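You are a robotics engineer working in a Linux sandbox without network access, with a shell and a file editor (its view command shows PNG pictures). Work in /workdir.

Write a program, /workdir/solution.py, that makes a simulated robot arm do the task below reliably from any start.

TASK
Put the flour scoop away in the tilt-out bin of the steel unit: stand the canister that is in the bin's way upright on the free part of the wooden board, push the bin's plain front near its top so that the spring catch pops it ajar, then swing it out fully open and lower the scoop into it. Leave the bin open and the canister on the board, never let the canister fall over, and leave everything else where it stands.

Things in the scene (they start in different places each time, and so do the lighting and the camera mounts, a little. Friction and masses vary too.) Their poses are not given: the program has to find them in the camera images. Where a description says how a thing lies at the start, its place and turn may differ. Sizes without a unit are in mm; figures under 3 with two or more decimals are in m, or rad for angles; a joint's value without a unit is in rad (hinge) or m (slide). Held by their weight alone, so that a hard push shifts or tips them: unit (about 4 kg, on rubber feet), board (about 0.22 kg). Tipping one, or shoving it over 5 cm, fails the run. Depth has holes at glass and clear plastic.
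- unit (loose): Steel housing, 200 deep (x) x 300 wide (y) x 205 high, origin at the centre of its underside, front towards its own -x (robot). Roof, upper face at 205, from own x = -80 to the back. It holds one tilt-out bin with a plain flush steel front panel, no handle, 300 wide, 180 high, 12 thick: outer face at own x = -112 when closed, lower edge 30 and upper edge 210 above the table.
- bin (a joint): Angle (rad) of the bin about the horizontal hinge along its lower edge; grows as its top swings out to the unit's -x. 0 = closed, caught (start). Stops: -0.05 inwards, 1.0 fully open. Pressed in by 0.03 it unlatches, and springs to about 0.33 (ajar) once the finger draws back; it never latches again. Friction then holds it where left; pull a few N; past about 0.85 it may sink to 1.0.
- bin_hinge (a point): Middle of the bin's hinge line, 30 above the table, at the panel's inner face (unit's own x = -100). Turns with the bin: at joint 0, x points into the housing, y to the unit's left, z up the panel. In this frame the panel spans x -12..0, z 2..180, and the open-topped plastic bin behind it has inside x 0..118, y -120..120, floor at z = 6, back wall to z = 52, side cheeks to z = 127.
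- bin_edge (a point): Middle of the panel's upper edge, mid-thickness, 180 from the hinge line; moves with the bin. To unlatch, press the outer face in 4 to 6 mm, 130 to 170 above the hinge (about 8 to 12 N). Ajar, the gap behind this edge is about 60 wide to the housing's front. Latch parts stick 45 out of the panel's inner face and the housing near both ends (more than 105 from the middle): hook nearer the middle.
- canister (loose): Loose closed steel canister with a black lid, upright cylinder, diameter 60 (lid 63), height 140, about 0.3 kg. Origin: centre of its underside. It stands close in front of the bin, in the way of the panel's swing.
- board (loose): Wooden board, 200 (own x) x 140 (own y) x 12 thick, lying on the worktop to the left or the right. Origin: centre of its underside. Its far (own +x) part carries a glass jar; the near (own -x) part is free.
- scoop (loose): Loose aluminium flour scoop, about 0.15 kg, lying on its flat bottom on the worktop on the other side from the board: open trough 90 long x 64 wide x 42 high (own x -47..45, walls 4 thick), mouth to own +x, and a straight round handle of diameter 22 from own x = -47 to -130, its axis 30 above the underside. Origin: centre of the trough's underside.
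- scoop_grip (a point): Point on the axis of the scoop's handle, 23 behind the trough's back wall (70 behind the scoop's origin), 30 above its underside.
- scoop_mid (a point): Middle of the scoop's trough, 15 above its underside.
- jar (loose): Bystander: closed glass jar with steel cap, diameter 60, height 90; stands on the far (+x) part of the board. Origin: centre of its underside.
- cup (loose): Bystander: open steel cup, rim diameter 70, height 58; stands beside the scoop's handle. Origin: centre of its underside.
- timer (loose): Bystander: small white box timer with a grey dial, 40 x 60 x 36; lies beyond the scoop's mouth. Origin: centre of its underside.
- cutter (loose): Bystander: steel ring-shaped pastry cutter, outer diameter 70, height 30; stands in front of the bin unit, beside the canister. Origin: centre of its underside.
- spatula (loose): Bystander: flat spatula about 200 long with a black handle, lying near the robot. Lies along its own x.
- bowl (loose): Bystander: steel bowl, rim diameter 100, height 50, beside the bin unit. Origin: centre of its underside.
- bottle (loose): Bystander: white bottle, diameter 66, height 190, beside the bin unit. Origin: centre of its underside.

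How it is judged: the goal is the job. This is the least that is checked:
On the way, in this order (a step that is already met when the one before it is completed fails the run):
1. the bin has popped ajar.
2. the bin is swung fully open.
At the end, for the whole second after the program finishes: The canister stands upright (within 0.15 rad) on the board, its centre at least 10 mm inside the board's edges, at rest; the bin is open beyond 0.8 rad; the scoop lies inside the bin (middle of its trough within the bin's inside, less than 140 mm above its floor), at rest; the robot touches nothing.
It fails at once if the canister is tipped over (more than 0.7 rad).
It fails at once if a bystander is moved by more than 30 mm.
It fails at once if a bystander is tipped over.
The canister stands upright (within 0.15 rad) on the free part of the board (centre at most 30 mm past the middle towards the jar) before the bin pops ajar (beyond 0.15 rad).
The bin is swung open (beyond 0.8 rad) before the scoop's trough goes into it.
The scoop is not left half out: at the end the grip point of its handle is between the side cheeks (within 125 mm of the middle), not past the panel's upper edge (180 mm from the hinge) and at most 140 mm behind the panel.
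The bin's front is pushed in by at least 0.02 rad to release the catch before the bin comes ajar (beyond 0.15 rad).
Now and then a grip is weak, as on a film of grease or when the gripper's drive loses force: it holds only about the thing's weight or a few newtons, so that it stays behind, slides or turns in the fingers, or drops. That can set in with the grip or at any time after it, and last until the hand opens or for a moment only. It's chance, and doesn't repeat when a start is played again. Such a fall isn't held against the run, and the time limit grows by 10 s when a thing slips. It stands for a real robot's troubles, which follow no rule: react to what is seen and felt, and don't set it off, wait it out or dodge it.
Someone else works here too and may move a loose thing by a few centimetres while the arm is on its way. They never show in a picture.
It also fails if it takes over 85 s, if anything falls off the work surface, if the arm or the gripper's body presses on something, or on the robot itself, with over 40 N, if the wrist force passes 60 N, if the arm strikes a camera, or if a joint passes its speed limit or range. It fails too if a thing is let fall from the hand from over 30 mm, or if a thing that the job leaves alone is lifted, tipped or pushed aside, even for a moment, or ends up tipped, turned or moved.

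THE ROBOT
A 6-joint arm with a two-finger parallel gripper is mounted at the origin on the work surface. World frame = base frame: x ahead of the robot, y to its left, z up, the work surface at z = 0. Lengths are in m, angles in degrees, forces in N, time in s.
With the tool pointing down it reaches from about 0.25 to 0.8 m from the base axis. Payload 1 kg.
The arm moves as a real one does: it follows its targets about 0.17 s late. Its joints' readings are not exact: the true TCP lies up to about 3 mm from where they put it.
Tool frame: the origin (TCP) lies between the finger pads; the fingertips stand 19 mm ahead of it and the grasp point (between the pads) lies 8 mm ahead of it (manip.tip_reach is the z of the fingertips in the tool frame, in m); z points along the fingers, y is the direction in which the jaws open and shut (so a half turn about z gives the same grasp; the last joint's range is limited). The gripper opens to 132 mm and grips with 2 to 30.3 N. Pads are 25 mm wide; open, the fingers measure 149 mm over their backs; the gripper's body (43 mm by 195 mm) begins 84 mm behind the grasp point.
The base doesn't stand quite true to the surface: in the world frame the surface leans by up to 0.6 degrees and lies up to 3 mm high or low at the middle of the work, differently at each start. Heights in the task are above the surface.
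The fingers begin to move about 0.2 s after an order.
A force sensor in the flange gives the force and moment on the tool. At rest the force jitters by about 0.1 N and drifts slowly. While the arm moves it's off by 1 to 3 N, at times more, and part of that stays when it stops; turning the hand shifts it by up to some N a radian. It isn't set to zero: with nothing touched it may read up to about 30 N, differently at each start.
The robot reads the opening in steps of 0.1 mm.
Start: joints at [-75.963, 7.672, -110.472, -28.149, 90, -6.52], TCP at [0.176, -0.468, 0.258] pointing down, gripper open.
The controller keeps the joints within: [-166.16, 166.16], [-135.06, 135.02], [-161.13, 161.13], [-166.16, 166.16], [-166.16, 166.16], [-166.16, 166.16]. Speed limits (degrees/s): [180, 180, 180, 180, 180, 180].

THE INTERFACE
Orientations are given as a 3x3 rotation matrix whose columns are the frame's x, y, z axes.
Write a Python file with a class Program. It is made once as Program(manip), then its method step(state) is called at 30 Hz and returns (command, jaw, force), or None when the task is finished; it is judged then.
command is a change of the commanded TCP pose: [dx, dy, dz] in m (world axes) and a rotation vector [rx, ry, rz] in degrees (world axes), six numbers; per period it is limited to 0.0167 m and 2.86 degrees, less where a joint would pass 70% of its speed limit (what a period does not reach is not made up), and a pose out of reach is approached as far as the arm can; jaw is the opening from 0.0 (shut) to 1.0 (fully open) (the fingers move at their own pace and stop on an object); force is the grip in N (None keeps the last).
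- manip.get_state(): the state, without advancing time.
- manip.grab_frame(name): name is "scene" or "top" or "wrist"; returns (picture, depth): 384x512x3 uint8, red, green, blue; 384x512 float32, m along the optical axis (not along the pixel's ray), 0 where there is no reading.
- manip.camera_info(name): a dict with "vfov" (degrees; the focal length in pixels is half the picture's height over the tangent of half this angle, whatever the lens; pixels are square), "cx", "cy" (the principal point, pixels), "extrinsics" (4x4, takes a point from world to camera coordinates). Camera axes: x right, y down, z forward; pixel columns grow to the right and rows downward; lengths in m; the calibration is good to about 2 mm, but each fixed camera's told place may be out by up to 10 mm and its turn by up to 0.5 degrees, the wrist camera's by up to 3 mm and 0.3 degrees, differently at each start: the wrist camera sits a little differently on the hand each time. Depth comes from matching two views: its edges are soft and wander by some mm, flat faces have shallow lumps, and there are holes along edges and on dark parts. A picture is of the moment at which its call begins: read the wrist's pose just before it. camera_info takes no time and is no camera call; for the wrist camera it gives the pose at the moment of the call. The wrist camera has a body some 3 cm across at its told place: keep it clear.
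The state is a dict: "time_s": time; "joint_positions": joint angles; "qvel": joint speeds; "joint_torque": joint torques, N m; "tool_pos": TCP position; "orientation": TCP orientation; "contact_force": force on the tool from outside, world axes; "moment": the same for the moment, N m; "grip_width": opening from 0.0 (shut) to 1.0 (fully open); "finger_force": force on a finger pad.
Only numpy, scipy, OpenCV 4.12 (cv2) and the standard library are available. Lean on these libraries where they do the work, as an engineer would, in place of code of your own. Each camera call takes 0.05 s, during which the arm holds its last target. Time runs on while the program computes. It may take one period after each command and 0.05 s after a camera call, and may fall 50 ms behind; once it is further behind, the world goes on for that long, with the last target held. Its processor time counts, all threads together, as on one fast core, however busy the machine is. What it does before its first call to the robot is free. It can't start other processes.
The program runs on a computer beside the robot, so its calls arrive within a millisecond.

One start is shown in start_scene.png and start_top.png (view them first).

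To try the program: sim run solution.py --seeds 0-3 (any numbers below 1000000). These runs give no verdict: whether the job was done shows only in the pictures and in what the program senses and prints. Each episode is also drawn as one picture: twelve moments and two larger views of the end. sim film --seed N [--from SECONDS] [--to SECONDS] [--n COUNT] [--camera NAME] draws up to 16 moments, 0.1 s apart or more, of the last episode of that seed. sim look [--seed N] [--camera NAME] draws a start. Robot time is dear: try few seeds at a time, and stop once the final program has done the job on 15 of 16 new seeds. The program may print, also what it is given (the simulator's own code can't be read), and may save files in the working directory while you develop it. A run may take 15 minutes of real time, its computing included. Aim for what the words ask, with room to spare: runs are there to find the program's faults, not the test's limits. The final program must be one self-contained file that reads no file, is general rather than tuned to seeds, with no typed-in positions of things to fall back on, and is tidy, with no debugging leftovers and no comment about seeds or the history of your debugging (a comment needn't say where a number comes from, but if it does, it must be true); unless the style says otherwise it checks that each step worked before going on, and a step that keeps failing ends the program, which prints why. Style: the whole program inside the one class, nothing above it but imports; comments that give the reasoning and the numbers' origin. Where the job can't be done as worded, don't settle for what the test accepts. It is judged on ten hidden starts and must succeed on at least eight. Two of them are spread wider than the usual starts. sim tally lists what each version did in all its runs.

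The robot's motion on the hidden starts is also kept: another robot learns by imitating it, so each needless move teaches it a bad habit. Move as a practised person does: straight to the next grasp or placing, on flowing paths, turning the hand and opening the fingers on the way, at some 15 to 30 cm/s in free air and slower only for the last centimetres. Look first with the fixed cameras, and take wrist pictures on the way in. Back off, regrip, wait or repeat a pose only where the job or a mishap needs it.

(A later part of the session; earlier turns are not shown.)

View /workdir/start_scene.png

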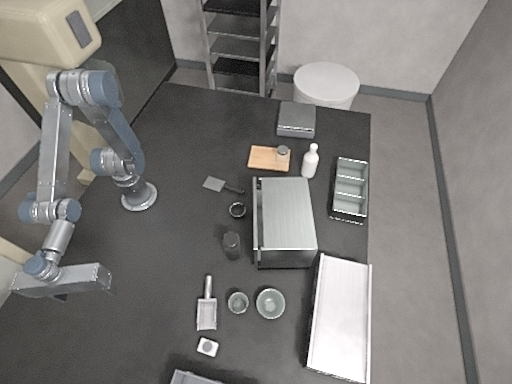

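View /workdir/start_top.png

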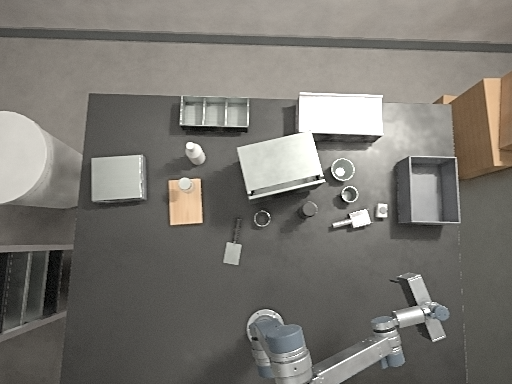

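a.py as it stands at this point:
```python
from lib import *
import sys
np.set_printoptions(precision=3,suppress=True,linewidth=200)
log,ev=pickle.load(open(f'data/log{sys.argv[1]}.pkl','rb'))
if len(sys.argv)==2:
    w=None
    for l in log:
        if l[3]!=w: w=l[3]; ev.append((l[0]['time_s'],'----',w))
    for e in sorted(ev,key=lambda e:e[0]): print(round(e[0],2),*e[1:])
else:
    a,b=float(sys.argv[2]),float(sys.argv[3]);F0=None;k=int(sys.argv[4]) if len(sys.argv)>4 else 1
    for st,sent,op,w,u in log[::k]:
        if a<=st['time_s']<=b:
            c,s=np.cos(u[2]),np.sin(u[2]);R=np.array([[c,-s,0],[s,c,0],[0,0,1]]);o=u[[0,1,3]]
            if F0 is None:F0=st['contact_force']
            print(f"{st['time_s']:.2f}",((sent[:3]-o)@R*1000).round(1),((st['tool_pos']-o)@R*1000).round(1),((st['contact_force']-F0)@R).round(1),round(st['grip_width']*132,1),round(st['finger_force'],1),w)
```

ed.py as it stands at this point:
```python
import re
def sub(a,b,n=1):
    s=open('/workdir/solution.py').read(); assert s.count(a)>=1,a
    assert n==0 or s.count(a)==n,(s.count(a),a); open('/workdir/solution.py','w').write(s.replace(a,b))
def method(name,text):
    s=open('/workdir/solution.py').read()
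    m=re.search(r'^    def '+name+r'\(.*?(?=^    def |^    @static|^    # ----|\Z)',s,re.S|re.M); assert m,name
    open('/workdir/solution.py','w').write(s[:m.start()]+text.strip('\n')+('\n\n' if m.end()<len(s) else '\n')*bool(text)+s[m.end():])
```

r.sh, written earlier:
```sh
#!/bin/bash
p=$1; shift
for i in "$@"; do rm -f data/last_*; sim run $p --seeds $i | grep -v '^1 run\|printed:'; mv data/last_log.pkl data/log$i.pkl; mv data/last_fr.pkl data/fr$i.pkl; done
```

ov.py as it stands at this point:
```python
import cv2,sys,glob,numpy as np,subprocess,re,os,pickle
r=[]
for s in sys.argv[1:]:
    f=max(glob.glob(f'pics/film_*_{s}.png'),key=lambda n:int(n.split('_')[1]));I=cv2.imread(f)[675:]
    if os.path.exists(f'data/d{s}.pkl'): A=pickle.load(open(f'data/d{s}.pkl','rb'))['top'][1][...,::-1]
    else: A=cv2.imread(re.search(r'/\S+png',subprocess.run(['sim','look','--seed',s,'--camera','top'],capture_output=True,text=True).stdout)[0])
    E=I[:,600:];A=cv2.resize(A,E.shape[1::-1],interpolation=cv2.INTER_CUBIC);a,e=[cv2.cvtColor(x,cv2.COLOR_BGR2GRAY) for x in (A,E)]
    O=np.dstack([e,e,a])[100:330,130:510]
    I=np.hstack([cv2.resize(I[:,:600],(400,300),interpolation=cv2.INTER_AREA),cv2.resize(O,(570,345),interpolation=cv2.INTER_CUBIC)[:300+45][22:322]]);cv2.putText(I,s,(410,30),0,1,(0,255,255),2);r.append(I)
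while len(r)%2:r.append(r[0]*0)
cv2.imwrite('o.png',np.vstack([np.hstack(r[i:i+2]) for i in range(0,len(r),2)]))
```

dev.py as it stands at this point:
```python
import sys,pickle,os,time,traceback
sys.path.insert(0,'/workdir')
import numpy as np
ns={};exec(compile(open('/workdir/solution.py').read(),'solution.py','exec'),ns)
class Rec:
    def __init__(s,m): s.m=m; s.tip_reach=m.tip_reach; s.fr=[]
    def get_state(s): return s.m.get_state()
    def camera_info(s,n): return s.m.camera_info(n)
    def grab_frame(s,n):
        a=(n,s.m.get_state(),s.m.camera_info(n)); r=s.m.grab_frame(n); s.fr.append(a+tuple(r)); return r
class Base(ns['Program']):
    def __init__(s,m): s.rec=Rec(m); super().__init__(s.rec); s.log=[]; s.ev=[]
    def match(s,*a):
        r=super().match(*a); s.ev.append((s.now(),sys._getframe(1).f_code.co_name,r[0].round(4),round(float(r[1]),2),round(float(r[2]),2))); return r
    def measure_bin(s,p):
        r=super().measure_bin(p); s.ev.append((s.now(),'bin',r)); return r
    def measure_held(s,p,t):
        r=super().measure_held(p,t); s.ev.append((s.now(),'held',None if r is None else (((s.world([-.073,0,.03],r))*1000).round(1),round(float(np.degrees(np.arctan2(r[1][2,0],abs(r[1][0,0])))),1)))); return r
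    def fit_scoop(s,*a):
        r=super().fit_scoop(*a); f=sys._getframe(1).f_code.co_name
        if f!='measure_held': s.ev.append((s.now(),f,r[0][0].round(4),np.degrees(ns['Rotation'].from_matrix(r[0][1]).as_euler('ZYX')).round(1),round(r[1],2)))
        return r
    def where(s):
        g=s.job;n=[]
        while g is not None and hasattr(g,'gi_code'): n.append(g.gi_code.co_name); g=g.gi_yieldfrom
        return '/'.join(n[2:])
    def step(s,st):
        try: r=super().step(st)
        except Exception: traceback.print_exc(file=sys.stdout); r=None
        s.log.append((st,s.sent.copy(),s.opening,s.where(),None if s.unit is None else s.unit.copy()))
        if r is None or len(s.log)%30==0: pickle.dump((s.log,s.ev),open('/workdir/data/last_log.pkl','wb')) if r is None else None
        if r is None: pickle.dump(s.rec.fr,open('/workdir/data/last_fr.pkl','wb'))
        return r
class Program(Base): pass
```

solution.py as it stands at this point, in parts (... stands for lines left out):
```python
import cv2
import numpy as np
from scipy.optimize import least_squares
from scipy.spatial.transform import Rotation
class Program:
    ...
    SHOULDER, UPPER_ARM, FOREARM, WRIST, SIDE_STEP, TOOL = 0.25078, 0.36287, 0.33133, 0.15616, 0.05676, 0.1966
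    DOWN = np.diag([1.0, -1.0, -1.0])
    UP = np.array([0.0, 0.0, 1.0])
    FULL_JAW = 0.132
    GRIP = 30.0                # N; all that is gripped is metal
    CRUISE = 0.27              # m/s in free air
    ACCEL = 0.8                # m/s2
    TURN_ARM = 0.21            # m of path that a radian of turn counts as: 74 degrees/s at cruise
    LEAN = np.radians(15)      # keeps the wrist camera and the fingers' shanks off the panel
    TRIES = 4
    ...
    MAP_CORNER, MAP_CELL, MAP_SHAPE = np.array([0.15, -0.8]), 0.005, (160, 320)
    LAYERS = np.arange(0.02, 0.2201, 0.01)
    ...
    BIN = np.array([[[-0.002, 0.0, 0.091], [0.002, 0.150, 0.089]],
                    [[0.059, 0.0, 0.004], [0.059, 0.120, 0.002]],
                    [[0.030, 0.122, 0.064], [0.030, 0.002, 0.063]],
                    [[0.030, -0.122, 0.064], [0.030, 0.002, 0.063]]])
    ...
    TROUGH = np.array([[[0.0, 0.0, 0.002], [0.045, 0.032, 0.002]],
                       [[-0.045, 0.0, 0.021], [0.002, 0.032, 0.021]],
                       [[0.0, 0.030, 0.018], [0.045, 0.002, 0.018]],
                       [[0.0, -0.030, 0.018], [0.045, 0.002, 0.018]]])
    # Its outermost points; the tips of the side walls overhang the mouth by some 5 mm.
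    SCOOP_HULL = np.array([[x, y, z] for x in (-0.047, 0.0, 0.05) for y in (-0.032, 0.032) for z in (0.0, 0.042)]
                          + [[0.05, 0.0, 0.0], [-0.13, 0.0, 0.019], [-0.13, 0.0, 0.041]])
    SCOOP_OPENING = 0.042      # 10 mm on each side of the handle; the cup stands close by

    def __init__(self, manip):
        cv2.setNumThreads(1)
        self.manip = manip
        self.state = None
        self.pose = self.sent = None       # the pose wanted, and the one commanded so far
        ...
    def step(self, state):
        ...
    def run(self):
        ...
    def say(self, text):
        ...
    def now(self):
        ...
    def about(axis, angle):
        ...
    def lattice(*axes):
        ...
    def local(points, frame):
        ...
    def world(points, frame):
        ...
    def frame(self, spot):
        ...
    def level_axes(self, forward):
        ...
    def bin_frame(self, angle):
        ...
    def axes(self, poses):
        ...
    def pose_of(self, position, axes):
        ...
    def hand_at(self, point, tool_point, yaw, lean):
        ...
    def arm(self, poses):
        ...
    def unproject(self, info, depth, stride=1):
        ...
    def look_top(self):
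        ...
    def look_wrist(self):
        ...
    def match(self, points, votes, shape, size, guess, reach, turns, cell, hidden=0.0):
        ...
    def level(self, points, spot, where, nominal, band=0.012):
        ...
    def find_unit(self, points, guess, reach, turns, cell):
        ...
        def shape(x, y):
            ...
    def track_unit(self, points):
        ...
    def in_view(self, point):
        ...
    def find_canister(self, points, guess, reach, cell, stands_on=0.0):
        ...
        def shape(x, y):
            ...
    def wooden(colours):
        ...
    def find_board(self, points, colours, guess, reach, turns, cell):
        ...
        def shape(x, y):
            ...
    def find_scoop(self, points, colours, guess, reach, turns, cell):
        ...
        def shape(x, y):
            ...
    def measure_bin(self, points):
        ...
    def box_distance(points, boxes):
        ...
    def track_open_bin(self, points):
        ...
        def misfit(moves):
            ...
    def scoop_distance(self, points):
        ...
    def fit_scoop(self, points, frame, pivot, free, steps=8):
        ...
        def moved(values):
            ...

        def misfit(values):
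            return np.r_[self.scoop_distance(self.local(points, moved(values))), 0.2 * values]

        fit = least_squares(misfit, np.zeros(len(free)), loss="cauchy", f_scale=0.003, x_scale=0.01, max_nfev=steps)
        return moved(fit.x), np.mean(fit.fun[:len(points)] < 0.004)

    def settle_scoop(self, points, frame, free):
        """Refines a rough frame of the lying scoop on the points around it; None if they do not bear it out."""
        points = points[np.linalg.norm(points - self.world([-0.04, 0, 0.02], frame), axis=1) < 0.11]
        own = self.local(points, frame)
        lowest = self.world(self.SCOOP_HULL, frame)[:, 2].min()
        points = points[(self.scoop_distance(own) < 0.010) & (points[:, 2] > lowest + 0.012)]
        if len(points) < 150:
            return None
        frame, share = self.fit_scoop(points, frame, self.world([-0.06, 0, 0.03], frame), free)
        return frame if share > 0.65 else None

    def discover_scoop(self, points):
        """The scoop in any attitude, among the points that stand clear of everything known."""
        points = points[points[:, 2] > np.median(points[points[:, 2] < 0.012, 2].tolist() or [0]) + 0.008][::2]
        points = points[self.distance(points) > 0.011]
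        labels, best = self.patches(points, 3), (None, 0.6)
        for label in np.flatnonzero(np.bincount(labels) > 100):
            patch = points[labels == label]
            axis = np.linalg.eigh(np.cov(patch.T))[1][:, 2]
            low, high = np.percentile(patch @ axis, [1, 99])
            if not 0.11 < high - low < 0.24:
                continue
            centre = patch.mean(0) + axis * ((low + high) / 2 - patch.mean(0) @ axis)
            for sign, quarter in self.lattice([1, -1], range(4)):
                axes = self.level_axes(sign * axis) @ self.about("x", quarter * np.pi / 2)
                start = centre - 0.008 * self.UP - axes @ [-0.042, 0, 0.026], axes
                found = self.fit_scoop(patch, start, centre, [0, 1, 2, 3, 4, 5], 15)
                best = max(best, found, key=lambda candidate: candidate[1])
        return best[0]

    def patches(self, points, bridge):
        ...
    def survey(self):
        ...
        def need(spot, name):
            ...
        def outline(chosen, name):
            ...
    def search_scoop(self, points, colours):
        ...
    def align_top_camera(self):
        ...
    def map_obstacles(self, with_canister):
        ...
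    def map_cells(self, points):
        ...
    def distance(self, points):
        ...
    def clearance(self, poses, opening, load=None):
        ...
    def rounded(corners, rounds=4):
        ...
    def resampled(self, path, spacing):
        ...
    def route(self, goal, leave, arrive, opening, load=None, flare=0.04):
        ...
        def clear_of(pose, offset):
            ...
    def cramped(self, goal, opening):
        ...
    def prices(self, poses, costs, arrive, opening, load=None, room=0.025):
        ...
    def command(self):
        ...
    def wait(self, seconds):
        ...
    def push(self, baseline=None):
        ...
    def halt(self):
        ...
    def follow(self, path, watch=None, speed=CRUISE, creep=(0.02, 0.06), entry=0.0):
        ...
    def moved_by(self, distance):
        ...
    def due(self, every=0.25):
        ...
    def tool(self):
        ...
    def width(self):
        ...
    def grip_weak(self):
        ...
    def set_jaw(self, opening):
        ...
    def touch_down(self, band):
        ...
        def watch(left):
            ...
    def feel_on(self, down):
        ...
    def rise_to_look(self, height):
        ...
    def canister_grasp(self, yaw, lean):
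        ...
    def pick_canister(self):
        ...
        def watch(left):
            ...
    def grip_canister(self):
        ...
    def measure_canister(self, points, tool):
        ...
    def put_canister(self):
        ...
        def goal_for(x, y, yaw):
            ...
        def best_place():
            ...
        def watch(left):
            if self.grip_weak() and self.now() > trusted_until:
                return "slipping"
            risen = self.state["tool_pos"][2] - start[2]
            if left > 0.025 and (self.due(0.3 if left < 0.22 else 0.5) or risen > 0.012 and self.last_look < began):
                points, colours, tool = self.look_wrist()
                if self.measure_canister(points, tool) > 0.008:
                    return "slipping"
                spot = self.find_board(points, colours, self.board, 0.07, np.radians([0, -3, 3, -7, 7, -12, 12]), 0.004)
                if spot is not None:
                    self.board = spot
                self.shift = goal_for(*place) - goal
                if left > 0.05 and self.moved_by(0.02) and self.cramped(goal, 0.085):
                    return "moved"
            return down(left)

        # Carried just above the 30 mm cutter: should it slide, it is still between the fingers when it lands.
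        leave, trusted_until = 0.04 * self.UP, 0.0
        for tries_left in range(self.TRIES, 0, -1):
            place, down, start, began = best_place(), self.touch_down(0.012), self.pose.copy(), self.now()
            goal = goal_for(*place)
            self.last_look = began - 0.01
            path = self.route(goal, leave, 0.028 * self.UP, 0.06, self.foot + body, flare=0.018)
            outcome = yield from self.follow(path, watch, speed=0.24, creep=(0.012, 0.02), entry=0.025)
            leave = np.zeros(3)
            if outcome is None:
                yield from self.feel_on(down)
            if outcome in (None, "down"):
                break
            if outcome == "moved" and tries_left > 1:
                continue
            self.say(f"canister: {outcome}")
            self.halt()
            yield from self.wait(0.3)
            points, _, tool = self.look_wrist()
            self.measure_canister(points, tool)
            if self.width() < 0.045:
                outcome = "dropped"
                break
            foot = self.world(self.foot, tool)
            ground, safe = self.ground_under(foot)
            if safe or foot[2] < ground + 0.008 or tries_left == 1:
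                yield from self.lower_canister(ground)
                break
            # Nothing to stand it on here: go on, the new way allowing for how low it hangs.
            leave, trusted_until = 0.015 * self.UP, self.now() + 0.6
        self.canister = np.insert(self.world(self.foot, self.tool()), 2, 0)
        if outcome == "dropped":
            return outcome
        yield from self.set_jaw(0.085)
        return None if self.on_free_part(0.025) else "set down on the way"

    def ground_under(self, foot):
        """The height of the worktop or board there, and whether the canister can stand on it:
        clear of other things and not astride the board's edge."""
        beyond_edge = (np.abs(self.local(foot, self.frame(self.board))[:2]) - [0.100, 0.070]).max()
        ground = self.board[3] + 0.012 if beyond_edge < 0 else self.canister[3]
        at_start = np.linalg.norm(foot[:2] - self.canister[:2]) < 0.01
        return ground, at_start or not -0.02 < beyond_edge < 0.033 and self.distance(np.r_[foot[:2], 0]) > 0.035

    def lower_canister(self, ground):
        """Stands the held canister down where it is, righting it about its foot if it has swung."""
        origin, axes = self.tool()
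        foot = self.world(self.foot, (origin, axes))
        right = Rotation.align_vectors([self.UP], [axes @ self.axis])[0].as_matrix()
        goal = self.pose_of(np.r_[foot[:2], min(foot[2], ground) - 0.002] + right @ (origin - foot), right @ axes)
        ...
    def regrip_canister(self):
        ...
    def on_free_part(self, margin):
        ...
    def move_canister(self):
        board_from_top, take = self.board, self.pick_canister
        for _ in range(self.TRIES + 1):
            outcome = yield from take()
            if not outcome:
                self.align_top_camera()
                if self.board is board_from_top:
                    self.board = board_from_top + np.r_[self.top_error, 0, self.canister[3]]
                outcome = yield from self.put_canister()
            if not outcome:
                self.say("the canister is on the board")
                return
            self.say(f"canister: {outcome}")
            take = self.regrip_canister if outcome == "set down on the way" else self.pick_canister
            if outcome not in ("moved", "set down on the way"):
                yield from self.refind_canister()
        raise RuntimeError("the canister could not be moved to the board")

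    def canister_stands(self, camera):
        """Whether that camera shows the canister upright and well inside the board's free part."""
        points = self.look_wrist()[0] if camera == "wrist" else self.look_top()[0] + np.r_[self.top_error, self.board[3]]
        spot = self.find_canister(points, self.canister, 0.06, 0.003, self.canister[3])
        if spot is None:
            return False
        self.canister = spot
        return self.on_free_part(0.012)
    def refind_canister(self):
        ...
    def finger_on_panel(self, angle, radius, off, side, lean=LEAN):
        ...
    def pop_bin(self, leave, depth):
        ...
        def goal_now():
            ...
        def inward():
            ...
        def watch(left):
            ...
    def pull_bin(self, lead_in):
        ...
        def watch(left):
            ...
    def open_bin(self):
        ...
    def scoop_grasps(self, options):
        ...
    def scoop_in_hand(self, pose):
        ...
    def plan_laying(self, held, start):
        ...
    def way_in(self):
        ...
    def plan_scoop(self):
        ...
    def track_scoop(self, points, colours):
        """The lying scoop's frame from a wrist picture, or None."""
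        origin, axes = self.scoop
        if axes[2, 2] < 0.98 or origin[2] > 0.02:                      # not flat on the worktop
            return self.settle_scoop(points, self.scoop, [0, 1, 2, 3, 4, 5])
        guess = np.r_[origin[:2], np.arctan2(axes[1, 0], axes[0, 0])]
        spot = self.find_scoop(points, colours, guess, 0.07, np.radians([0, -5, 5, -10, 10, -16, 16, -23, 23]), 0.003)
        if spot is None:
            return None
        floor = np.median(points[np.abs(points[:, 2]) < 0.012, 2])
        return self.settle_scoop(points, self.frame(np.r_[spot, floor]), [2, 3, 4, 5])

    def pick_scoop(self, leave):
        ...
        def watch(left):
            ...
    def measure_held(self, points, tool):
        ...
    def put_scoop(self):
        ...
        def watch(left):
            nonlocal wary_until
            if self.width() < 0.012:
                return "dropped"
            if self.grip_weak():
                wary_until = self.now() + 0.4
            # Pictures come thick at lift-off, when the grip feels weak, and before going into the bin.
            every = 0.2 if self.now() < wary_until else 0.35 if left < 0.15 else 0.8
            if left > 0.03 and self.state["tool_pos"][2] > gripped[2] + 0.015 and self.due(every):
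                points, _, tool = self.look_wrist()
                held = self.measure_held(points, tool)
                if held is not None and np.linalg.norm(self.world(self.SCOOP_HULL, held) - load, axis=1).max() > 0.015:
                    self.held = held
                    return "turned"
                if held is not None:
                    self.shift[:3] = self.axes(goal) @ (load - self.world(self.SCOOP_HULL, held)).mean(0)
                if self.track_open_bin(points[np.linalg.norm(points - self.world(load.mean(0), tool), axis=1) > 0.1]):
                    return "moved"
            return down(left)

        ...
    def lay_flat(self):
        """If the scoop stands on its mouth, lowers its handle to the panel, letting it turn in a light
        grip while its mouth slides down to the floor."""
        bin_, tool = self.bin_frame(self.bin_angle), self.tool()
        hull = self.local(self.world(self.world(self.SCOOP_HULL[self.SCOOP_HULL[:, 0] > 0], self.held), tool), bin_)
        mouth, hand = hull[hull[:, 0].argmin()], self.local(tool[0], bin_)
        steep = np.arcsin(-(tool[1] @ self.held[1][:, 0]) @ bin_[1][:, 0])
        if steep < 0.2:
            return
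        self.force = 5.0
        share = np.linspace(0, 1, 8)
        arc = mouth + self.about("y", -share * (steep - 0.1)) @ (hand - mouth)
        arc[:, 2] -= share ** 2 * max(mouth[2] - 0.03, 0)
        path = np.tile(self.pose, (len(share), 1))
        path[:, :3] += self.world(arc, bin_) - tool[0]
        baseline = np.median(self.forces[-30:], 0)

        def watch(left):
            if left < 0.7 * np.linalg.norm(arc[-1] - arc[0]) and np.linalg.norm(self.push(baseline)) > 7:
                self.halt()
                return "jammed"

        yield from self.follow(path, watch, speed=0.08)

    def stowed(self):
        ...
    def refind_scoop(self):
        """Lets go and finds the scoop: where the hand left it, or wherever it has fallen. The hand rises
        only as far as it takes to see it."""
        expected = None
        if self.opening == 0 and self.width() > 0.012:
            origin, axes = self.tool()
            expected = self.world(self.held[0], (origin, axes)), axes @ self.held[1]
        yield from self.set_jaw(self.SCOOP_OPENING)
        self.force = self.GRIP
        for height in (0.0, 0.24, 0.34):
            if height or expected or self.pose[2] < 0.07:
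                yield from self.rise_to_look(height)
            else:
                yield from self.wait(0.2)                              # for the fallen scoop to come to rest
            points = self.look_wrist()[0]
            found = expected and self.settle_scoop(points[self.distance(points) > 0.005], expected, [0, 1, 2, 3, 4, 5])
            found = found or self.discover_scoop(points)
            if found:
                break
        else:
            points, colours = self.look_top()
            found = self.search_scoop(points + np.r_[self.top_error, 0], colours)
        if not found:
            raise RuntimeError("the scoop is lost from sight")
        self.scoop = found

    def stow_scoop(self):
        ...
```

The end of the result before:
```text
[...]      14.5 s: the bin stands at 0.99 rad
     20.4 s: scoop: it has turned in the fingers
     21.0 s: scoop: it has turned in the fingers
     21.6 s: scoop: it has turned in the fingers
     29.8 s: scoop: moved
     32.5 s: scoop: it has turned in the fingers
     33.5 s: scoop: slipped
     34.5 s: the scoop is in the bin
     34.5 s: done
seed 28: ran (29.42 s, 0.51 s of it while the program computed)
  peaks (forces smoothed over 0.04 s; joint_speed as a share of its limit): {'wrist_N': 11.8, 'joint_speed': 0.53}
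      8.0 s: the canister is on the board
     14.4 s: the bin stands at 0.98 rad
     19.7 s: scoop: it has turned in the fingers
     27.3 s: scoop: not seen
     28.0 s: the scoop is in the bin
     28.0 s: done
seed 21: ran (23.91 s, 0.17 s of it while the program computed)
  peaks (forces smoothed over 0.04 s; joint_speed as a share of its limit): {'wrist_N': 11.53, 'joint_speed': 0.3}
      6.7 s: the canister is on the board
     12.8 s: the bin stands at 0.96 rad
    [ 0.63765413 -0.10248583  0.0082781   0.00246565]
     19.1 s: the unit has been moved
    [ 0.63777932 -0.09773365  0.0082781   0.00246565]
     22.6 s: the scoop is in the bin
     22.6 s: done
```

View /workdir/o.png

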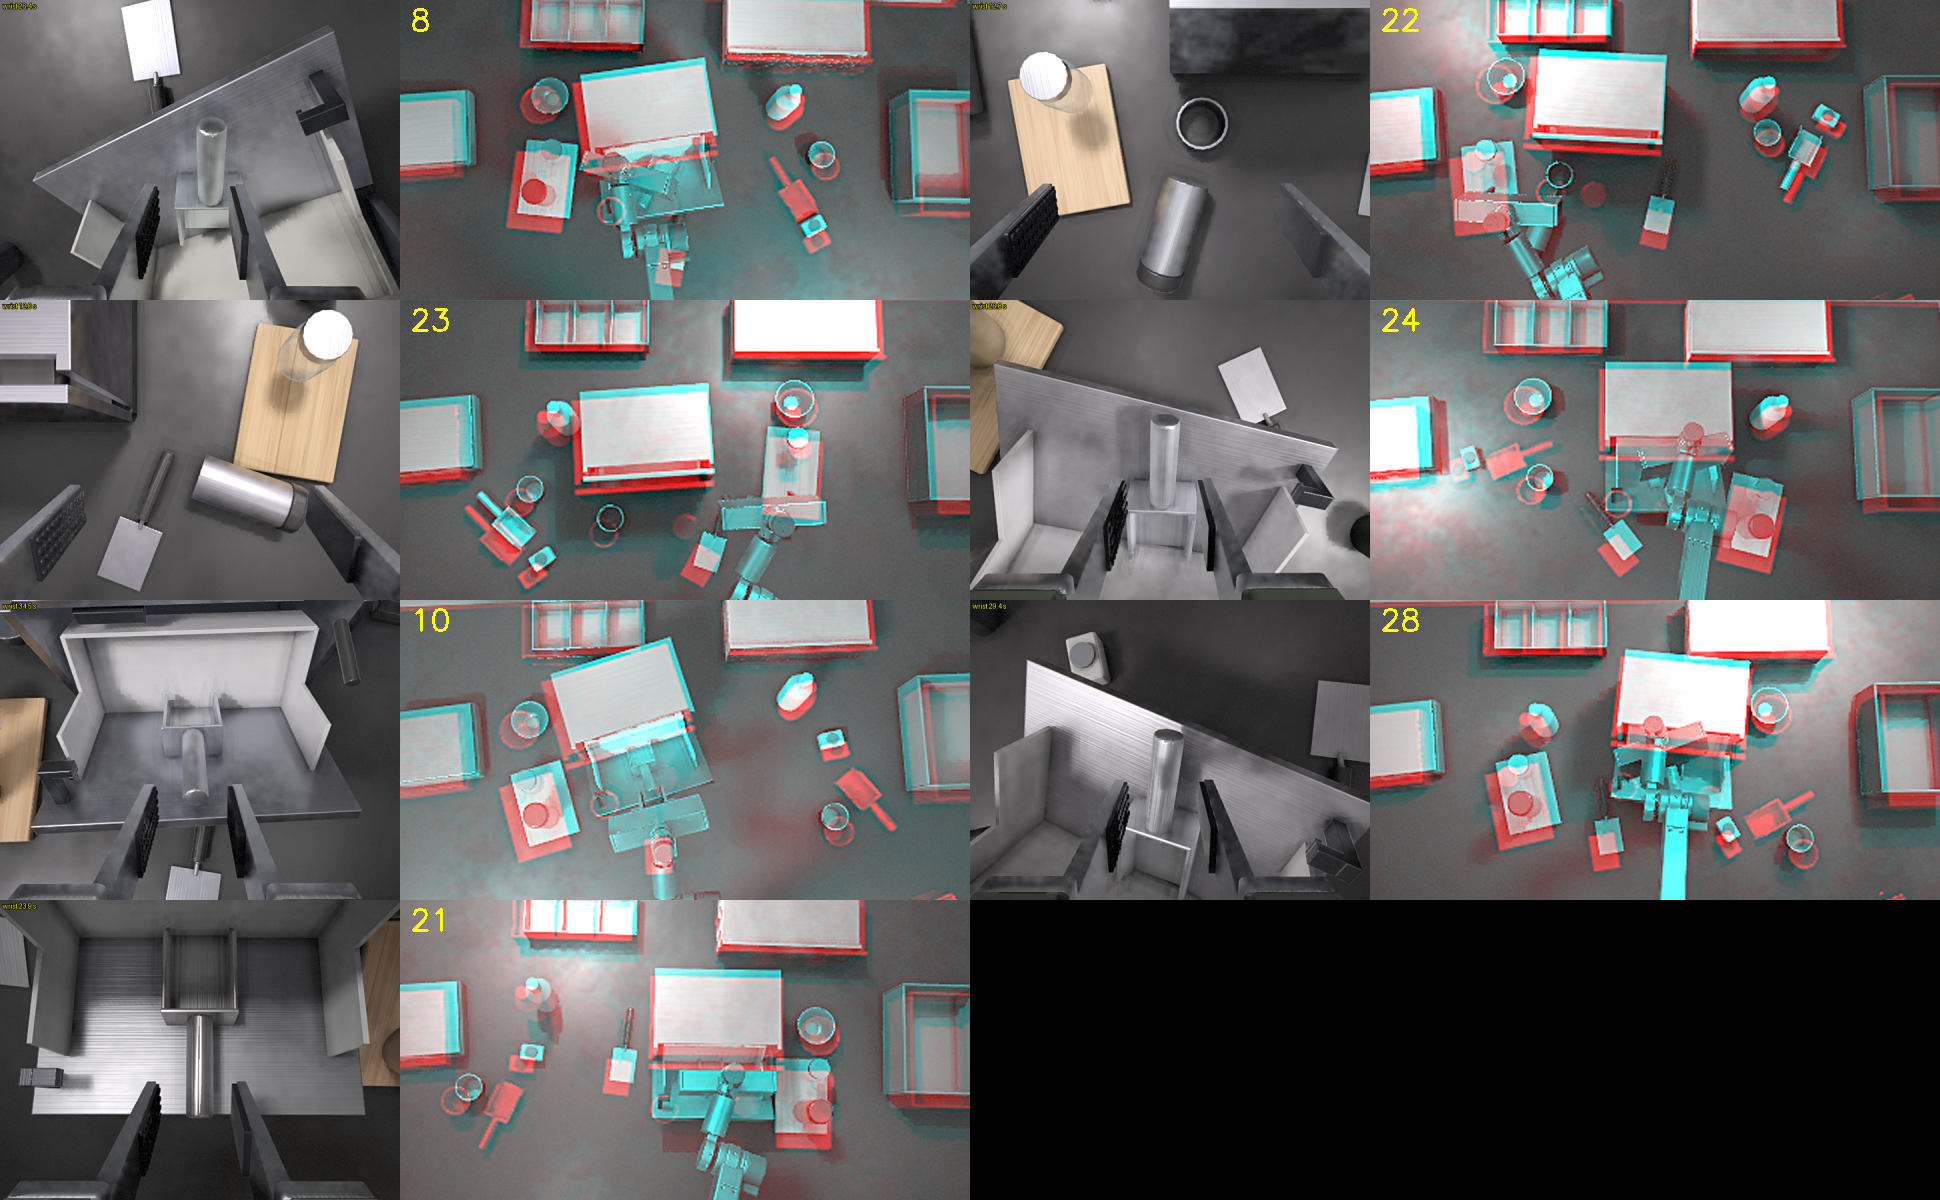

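```bash
cd /workdir; sim film --seed 22 --from 5.7 --to 8.7 --n 16 --camera wrist; sim film --seed 23 --from 5.3 --to 8.3 --n 16 --camera wrist; python3 a.py 22 5.5 8 3; python3 a.py 10 | sed -n '/put_scoop/,$p' | grep -v held; python3 a.py 28 | sed -n '/put_scoop/,$p' | grep -v held
```

```text
picture: /workdir/pics/part_3_22.png
picture: /workdir/pics/part_4_23.png
5.53 [-205.8   37.1  135.1] [-200.     3.8  128.1] [0. 0. 0.] 59.2 30.0 put_canister/follow
5.62 [-210.5   60.6  134.9] [-202.7   18.3  132.2] [-0.2  0.6  0.2] 59.2 30.0 put_canister/follow
5.72 [-216.3   90.5  134.6] [-206.6   38.7  133.9] [ 0.1  0.2 -1.9] 59.2 30.0 put_canister/follow
5.88 [-221.   114.   134.4] [-212.1   69.9  137. ] [ 0.5 -1.4  0.7] 59.2 30.0 put_canister/follow
5.97 [-225.6  137.5  134.2] [-216.5   91.5  136.6] [-1.3  0.3 -1.3] 59.2 30.0 put_canister/follow
6.12 [-226.4  142.6  135.1] [-223.3  126.1  136.4] [-2.4  0.3  1.5] 59.4 0.0 put_canister/wait
6.22 [-223.3  126.1  136.4] [-225.6  142.2  137.7] [-1.6  3.6  3.3] 60.1 0.6 put_canister/wait
6.33 [-223.3  126.1  136.4] [-224.3  137.4  137.3] [-0.3  3.1  4.9] 60.3 0.7 put_canister/wait
6.42 [-223.3  126.1  137.5] [-223.6  129.4  136.4] [-1.7  2.2  3. ] 60.3 0.5 put_canister/follow
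6.58 [-223.3  126.1  144.9] [-223.  126.  137.] [-1.1  1.4  0.9] 60.3 0.6 put_canister/follow
6.67 [-223.3  126.4  157.5] [-223.2  125.5  139.6] [-0.9  1.1  2.1] 60.3 0.5 put_canister/follow
6.78 [-224.7  124.8  151.4] [-224.6  124.8  146.6] [-1.9  0.5  2.7] 60.3 0.2 put_canister/wait
6.92 [-224.7  124.8  151.4] [-223.   126.6  158.4] [-0.2  1.3  3.8] 60.3 0.0 put_canister/wait
7.03 [-224.7  124.8  151.4] [-222.6  126.9  158.6] [-0.1  1.4  3. ] 60.3 0.0 put_canister/wait
7.12 [-224.7  124.8  152.5] [-223.9  126.1  155.7] [-1.   0.8  3.4] 60.3 0.0 put_canister/follow
7.28 [-224.7  124.8  159.9] [-224.5  125.   153.6] [-0.7  1.2  2.6] 60.3 0.0 put_canister/follow
7.38 [-224.7  125.   172.4] [-225.2  124.3  153.2] [-0.3  2.2  2.3] 60.3 0.0 put_canister/follow
7.47 [-227.   139.3  176.3] [-227.   123.1  158.7] [-0.6  0.6  1.7] 60.3 0.0 put_canister/follow
7.62 [-230.2  159.   175.7] [-225.2  127.4  172.3] [-1.   0.1  2.8] 60.3 0.0 put_canister/follow
7.72 [-234.   182.7  174.6] [-226.4  140.4  176.8] [0.6 0.9 3.8] 60.3 0.0 put_canister/follow
7.83 [-229.2  159.4  177.9] [-229.2  160.6  178.7] [-1.1  2.3  4.7] 60.3 0.0 put_canister/wait
7.92 [-228.1  153.5  178.6] [-230.9  172.3  178.9] [-1.1  2.   3.4] 60.3 0.0 put_canister/wait
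18.77 ---- put_scoop/follow
20.39 ---- put_scoop/wait
20.74 ---- put_scoop/follow
20.96 ---- put_scoop/wait
21.31 ---- put_scoop/follow
21.52 ---- put_scoop/wait
21.88 ---- put_scoop/follow
25.07 ---- put_scoop/feel_on
26.07 ---- put_scoop/lay_flat/follow
27.74 ---- refind_scoop/set_jaw/wait
28.07 ---- refind_scoop/set_jaw
28.11 ---- refind_scoop/rise_to_look/follow
28.71 ---- refind_scoop/rise_to_look/wait
28.84 ---- pick_scoop/follow
28.89 settle_scoop [0.446 0.132 0.089] [ 130.3   64.9 -156.9] 0.77
29.76 settle_scoop [0.453 0.121 0.074] [178.5  70.4 -87.4] 0.79
29.99 settle_scoop [0.453 0.121 0.072] [-178.1   67.2  -76.7] 0.74
30.21 settle_scoop [0.453 0.121 0.072] [-178.6   65.9  -72. ] 0.7
30.43 settle_scoop [0.455 0.121 0.072] [179.9  66.7 -72.4] 0.72
30.64 settle_scoop [0.451 0.119 0.071] [-176.3   64.3  -69.7] 0.7
30.86 settle_scoop [0.451 0.117 0.071] [-173.    64.4  -67.5] 0.75
31.07 settle_scoop [0.451 0.114 0.071] [-167.1   67.   -68.3] 0.79
31.68 ---- pick_scoop/set_jaw/wait
31.98 ---- pick_scoop/set_jaw
32.08 ---- put_scoop/follow
33.46 ---- refind_scoop/set_jaw/wait
33.76 ---- refind_scoop/set_jaw
33.79 ---- refind_scoop/rise_to_look/follow
34.39 ---- refind_scoop/rise_to_look/wait
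34.49 ---- 
34.54 settle_scoop [0.549 0.113 0.101] [ 15.9  50.  179.1] 0.71
18.07 ---- put_scoop/follow
19.69 ---- put_scoop/wait
20.07 ---- put_scoop/follow
22.91 ---- put_scoop/feel_on
23.91 ---- put_scoop/lay_flat/follow
25.01 ---- refind_scoop/set_jaw/wait
25.31 ---- refind_scoop/set_jaw
25.34 ---- refind_scoop/rise_to_look/follow
25.94 ---- refind_scoop/rise_to_look/wait
26.07 ---- pick_scoop/follow
26.12 settle_scoop [ 0.494 -0.062  0.067] [ 7.5 57.8 -0.4] 0.71
26.54 settle_scoop [ 0.497 -0.06   0.074] [ 4.5 48.3  2. ] 0.61
26.76 settle_scoop [ 0.499 -0.059  0.073] [ 4.7 50.5  2.9] 0.58
26.98 settle_scoop [ 0.496 -0.06   0.073] [ 5.6 52.4  1.9] 0.58
27.19 settle_scoop [ 0.497 -0.059  0.073] [ 7.5 51.9  2.1] 0.58
27.32 ---- refind_scoop/set_jaw/wait
27.62 ---- refind_scoop/set_jaw
27.66 ---- refind_scoop/wait
27.86 ---- 
27.91 discover_scoop [ 0.477 -0.045  0.13 ] [176.  -39.5  24.2] 0.67
27.91 discover_scoop [ 0.475 -0.087  0.123] [179.2 -24.7 116.5] 0.75
27.91 discover_scoop [ 0.491 -0.054  0.138] [ 168.6  -25.  -161.4] 0.78
27.91 discover_scoop [ 0.473 -0.049  0.108] [-179.7  -26.8  -74.5] 0.76
27.91 discover_scoop [ 0.544 -0.056  0.062] [ 5.6 30.7 11.1] 0.92
27.97 discover_scoop [ 0.544 -0.053  0.062] [ 5.4 30.7 16.9] 0.92
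27.97 discover_scoop [ 0.574 -0.064  0.107] [   6.8   33.5 -166.7] 0.91
27.97 discover_scoop [ 0.574 -0.064  0.108] [   6.8   33.4 -166.2] 0.91
```

View /workdir/pics/part_3_22.png

View /workdir/pics/part_4_23.png

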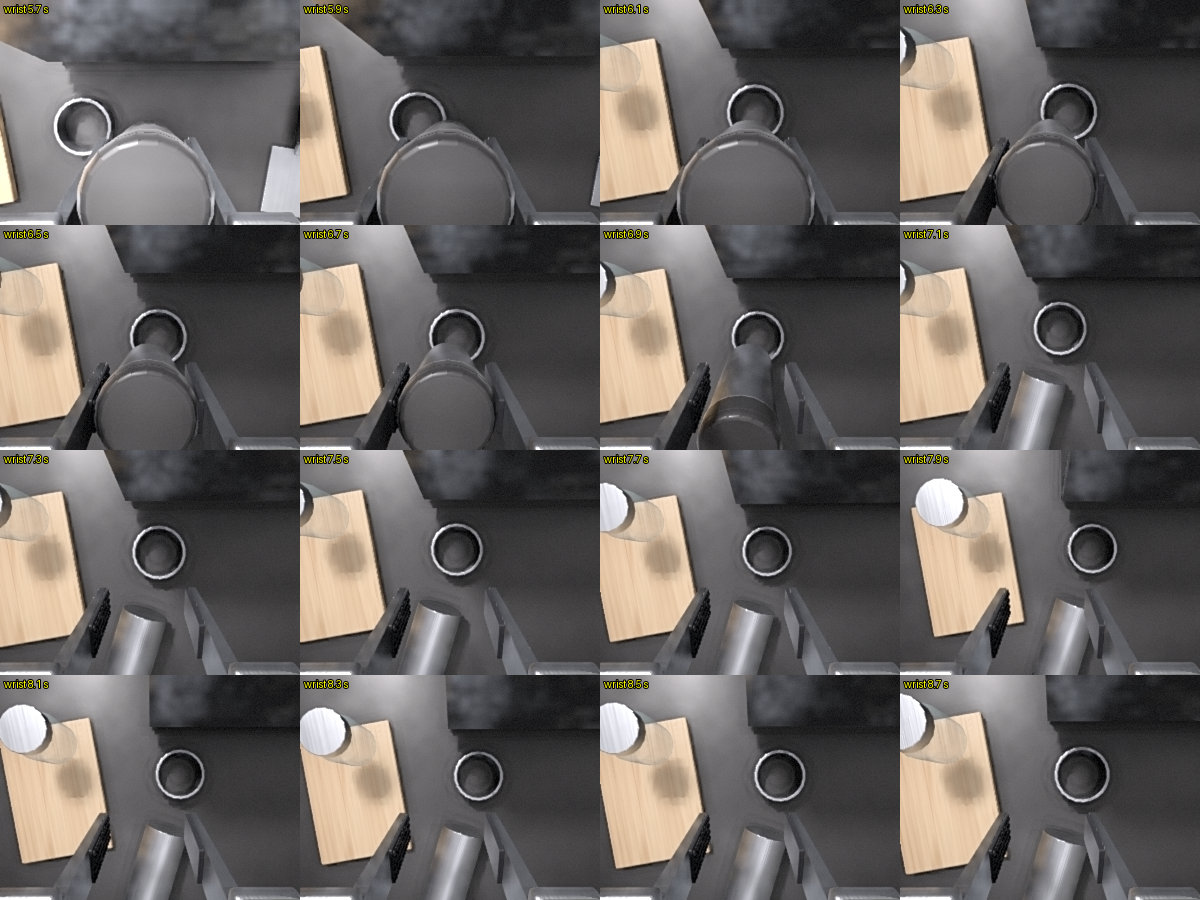

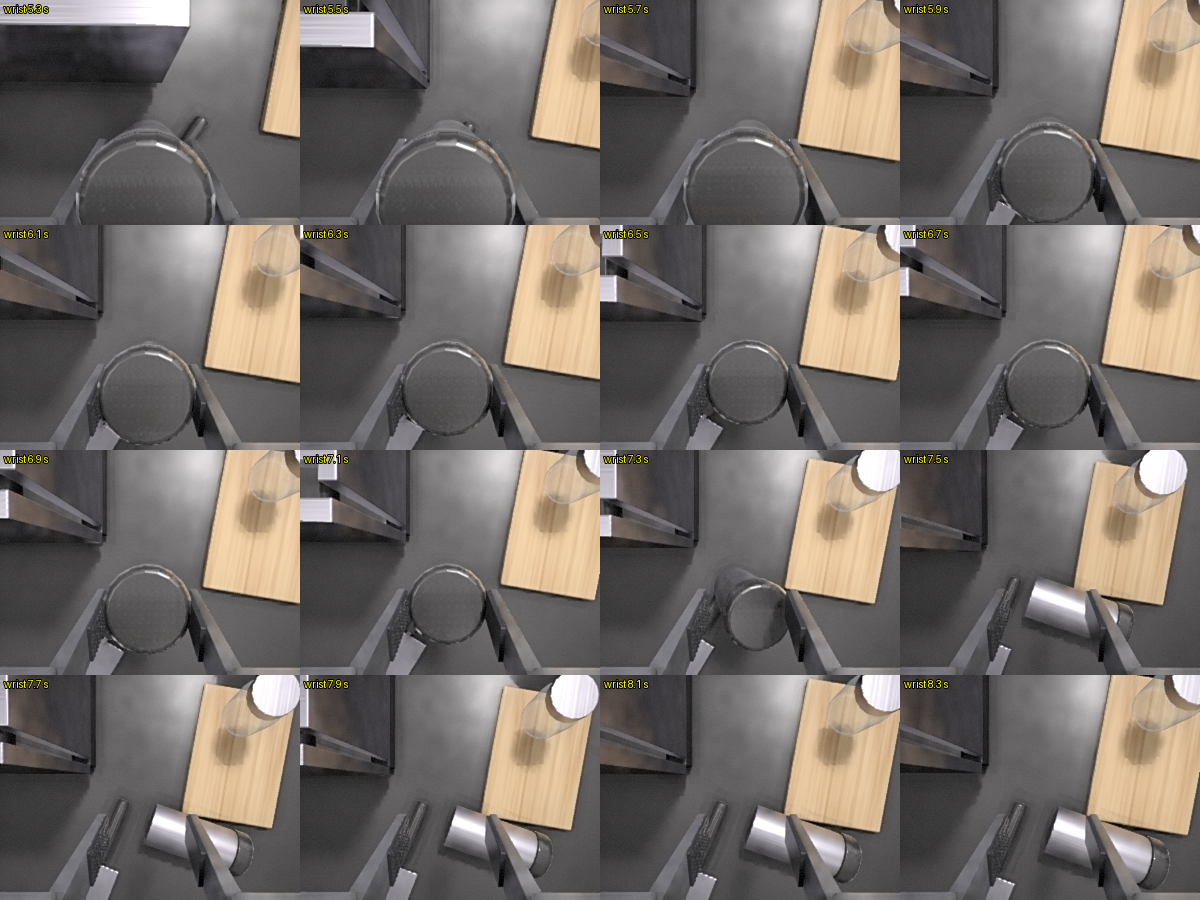

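```bash
cd /workdir; cat > e14.py <<'E'
from ed import *
s=open('solution.py').read()
a=s.index('            self.say(f"canister: {outcome}")\n            self.halt()');b=s.index('        self.canister = np.insert(self.world(self.foot, self.tool()), 2, 0)')
s=s[:a]+'''            self.say(f"canister: {outcome}")
            self.halt(coast=0.4 * (outcome == "slipping"))
            yield from self.wait(0.3)
            points, _, tool = self.look_wrist()
            self.measure_canister(points, tool)
            if self.width() < 0.045:
                outcome = "dropped"
                break
            # If the grip holds again, go on where it has hardly slid or has nothing to stand on.
            hardly = tries_left == self.TRIES and np.linalg.norm(self.foot - gripped_foot) < 0.006
            if self.grip_weak() or tries_left == 1 or not hardly and self.ground_under(self.world(self.foot, tool))[1]:
                yield from self.lower_canister()
                break
            leave = max(self.canister[3] + 0.04 - self.world(self.foot, tool)[2], 0) * self.UP
'''+s[b:]
open('solution.py','w').write(s)
sub("if self.grip_weak() and self.now() > trusted_until:","if self.grip_weak():")
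sub("leave, trusted_until = 0.04 * self.UP, 0.0","leave, gripped_foot = 0.04 * self.UP, self.foot")
method('halt','''
    def halt(self, coast=0.0):
        """Takes back the motion that the lagging arm has not yet made, but for a share `coast` of it."""
        self.pose = self.pose.copy()
        self.pose[:3] += (1 - coast) * (self.manip.get_state()["tool_pos"] - self.pose[:3])
''')
method('lower_canister','''
    def lower_canister(self):
        """Stands the held canister down close by, righting it about its foot if it has swung. If it is over
        something, it is first eased off along the jaws' axis, in which even slippery pads can push it."""
        foot = self.world(self.foot, self.tool())
        ground, safe = self.ground_under(foot)
        if not safe and foot[2] > ground + 0.006:
            for offset in sorted(np.arange(-0.12, 0.121, 0.01), key=abs):
                aside = np.r_[offset * self.tool()[1][:2, 1], 0]
                goal = self.pose + np.r_[aside, 0, 0, 0]
                if self.ground_under(foot + aside)[1] and self.clearance(goal[None], 0.085)[0] > 0.01:
                    yield from self.follow(np.array([self.pose, goal]), speed=0.1)
                    yield from self.wait(0.2)
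                    points, _, tool = self.look_wrist()
                    self.measure_canister(points, tool)
                    break
        origin, axes = self.tool()
        foot = self.world(self.foot, (origin, axes))
        right = Rotation.align_vectors([self.UP], [axes @ self.axis])[0].as_matrix()
        stand = np.r_[foot[:2], min(foot[2], self.ground_under(foot)[0]) - 0.002]
        goal = self.pose_of(stand + right @ (origin - foot), right @ axes)
        yield from self.follow(np.array([self.pose, goal]), self.touch_down(0.015), speed=0.1, creep=(0.012, 0.025))
        yield from self.wait(0.15)
''')
sub("        self.force = 5.0\n","        self.force, self.held = 5.0, None\n")
sub("if self.opening == 0 and self.width() > 0.012:","if self.held and self.opening == 0 and self.width() > 0.012:")
sub("def settle_scoop(self, points, frame, free):","def settle_scoop(self, points, frame, free, least=0.65):")
sub("return frame if share > 0.65 else None","return frame if share > least else None")
sub("expected, [0, 1, 2, 3, 4, 5])","expected, self.ALL_WAYS, 0.85)")
sub("[0, 1, 2, 3, 4, 5]","self.ALL_WAYS",0)
sub("    SCOOP_OPENING =","    ALL_WAYS = [0, 1, 2, 3, 4, 5]\n    SCOOP_OPENING =")
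E
python3 e14.py; sed -i "s/pickle.dump(s.rec.fr,/pickle.dump(s.rec.fr[-45:],/" dev.py
python3 - <<'E'
s=open('/workdir/ov.py').read()
s=s.replace("    O=np.dstack","""    sift=cv2.SIFT_create();(k1,d1),(k2,d2)=[sift.detectAndCompute(x,None) for x in (a,e)];m=[p for p,q in cv2.BFMatcher().knnMatch(d1,d2,k=2) if p.distance<.75*q.distance]
    H=cv2.findHomography(np.float32([k1[p.queryIdx].pt for p in m]),np.float32([k2[p.trainIdx].pt for p in m]),cv2.RANSAC,1.5)[0];a=cv2.warpPerspective(a,H,a.shape[::-1])
    O=np.dstack""");open('/workdir/ov.py','w').write(s)
E
python3 mk.py slide put_canister 1.0 9;  ./r.sh inj.py 22 23| grep -v drawn
python3 mk.py weak put_scoop 1.4 9 2;  ./r.sh inj.py 10 28| grep -v drawn; python3 ov.py 22 23 10 28 24 8; python3 a.py 24 16.6 17.6 2
```

View /workdir/o.png

```text
seed 22: ran (10.62 s, 0.22 s of it while the program computed)
  peaks (forces smoothed over 0.04 s; joint_speed as a share of its limit): {'wrist_N': 4.75, 'joint_speed': 0.27}
      6.1 s: canister: slipping
      7.8 s: canister: set down on the way
      7.8 s: canister: not seen
    Stopped: the canister is not to be seen standing
seed 23: ran (30.25 s, 0.37 s of it while the program computed)
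  peaks (forces smoothed over 0.04 s; joint_speed as a share of its limit): {'wrist_N': 18.59, 'joint_speed': 0.38}
      5.7 s: canister: slipping
      6.8 s: canister: set down on the way
      8.2 s: canister: slipping
      9.8 s: canister: set down on the way
     13.0 s: the canister is on the board
     19.8 s: the bin stands at 0.98 rad
     28.9 s: the scoop is in the bin
     28.9 s: done
seed 10: ran (29.88 s, 0.37 s of it while the program computed)
  peaks (forces smoothed over 0.04 s; joint_speed as a share of its limit): {'wrist_N': 11.32, 'joint_speed': 0.25}
      8.1 s: the canister is on the board
     14.4 s: the bin stands at 0.99 rad
     20.4 s: scoop: it has turned in the fingers
     20.9 s: scoop: it has turned in the fingers
     21.5 s: scoop: it has turned in the fingers
     28.5 s: the scoop is in the bin
     28.5 s: done
seed 28: ran (28.08 s, 0.43 s of it while the program computed)
  peaks (forces smoothed over 0.04 s; joint_speed as a share of its limit): {'wrist_N': 11.61, 'joint_speed': 0.44}
      7.9 s: the canister is on the board
     14.5 s: the bin stands at 0.98 rad
     19.8 s: scoop: it has turned in the fingers
     26.7 s: the scoop is in the bin
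     26.7 s: done
16.62 [-55.2 315.9  38.1] [-52.9 311.1  50.4] [0. 0. 0.] 42.0 0.0 pick_scoop/follow
16.68 [-55.2 316.1  37.4] [-53.4 312.7  46.5] [-0.5  0.3  0.4] 42.0 0.0 pick_scoop/set_jaw/wait
16.75 [-55.2 316.1  37.4] [-54.2 314.   42.8] [-0.5 -0.4  0.4] 42.0 0.0 pick_scoop/set_jaw/wait
16.82 [-55.2 316.1  37.4] [-54.8 314.8  40.2] [0.2 0.6 0.1] 42.0 0.0 pick_scoop/set_jaw/wait
16.88 [-55.2 316.1  37.4] [-55.  315.2  39.1] [0.6 0.4 0.1] 42.0 0.0 pick_scoop/set_jaw/wait
16.95 [-55.2 316.1  37.4] [-55.  315.4  38.9] [0.1 0.7 0.5] 33.7 0.0 pick_scoop/set_jaw/wait
17.02 [-55.2 316.1  37.4] [-54.9 315.5  38.9] [1.1 0.9 0.3] 21.6 29.9 pick_scoop/set_jaw
17.08 [-55.2 316.1  39.9] [-54.9 315.5  38.9] [0.1 0.2 0.9] 21.6 29.8 put_scoop/follow
17.15 [-55.2 316.1  45.9] [-54.9 315.5  38.9] [0.2 0.3 0.8] 21.6 29.8 put_scoop/follow
17.22 [-55.2 316.1  55.4] [-55.  315.5  38.8] [1.2 1.2 0.7] 21.6 22.4 put_scoop/follow
17.28 [-55.2 316.1  68. ] [-56.1 315.2  39.7] [-0.4  0.3 -1.2] 21.8 3.5 put_scoop/follow
17.35 [-57.  316.1  80.6] [-56.8 315.   45.5] [ 0.7  0.1 -2.5] 22.0 2.8 put_scoop/follow
17.42 [-66.9 316.2  98.2] [-56.4 315.2  56.4] [-1.4 -0.5 -1. ] 18.9 2.1 put_scoop/follow
17.53 [-66.9 316.2  98.2] [-56.7 315.8  78.5] [ 0.6  2.5 -1. ] 1.7 0.0 refind_scoop/set_jaw/wait
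17.60 [-66.9 316.2  98.2] [-60.2 315.8  88. ] [-0.2 -0.2 -1.3] 0.4 0.0 refind_scoop/set_jaw/wait
```

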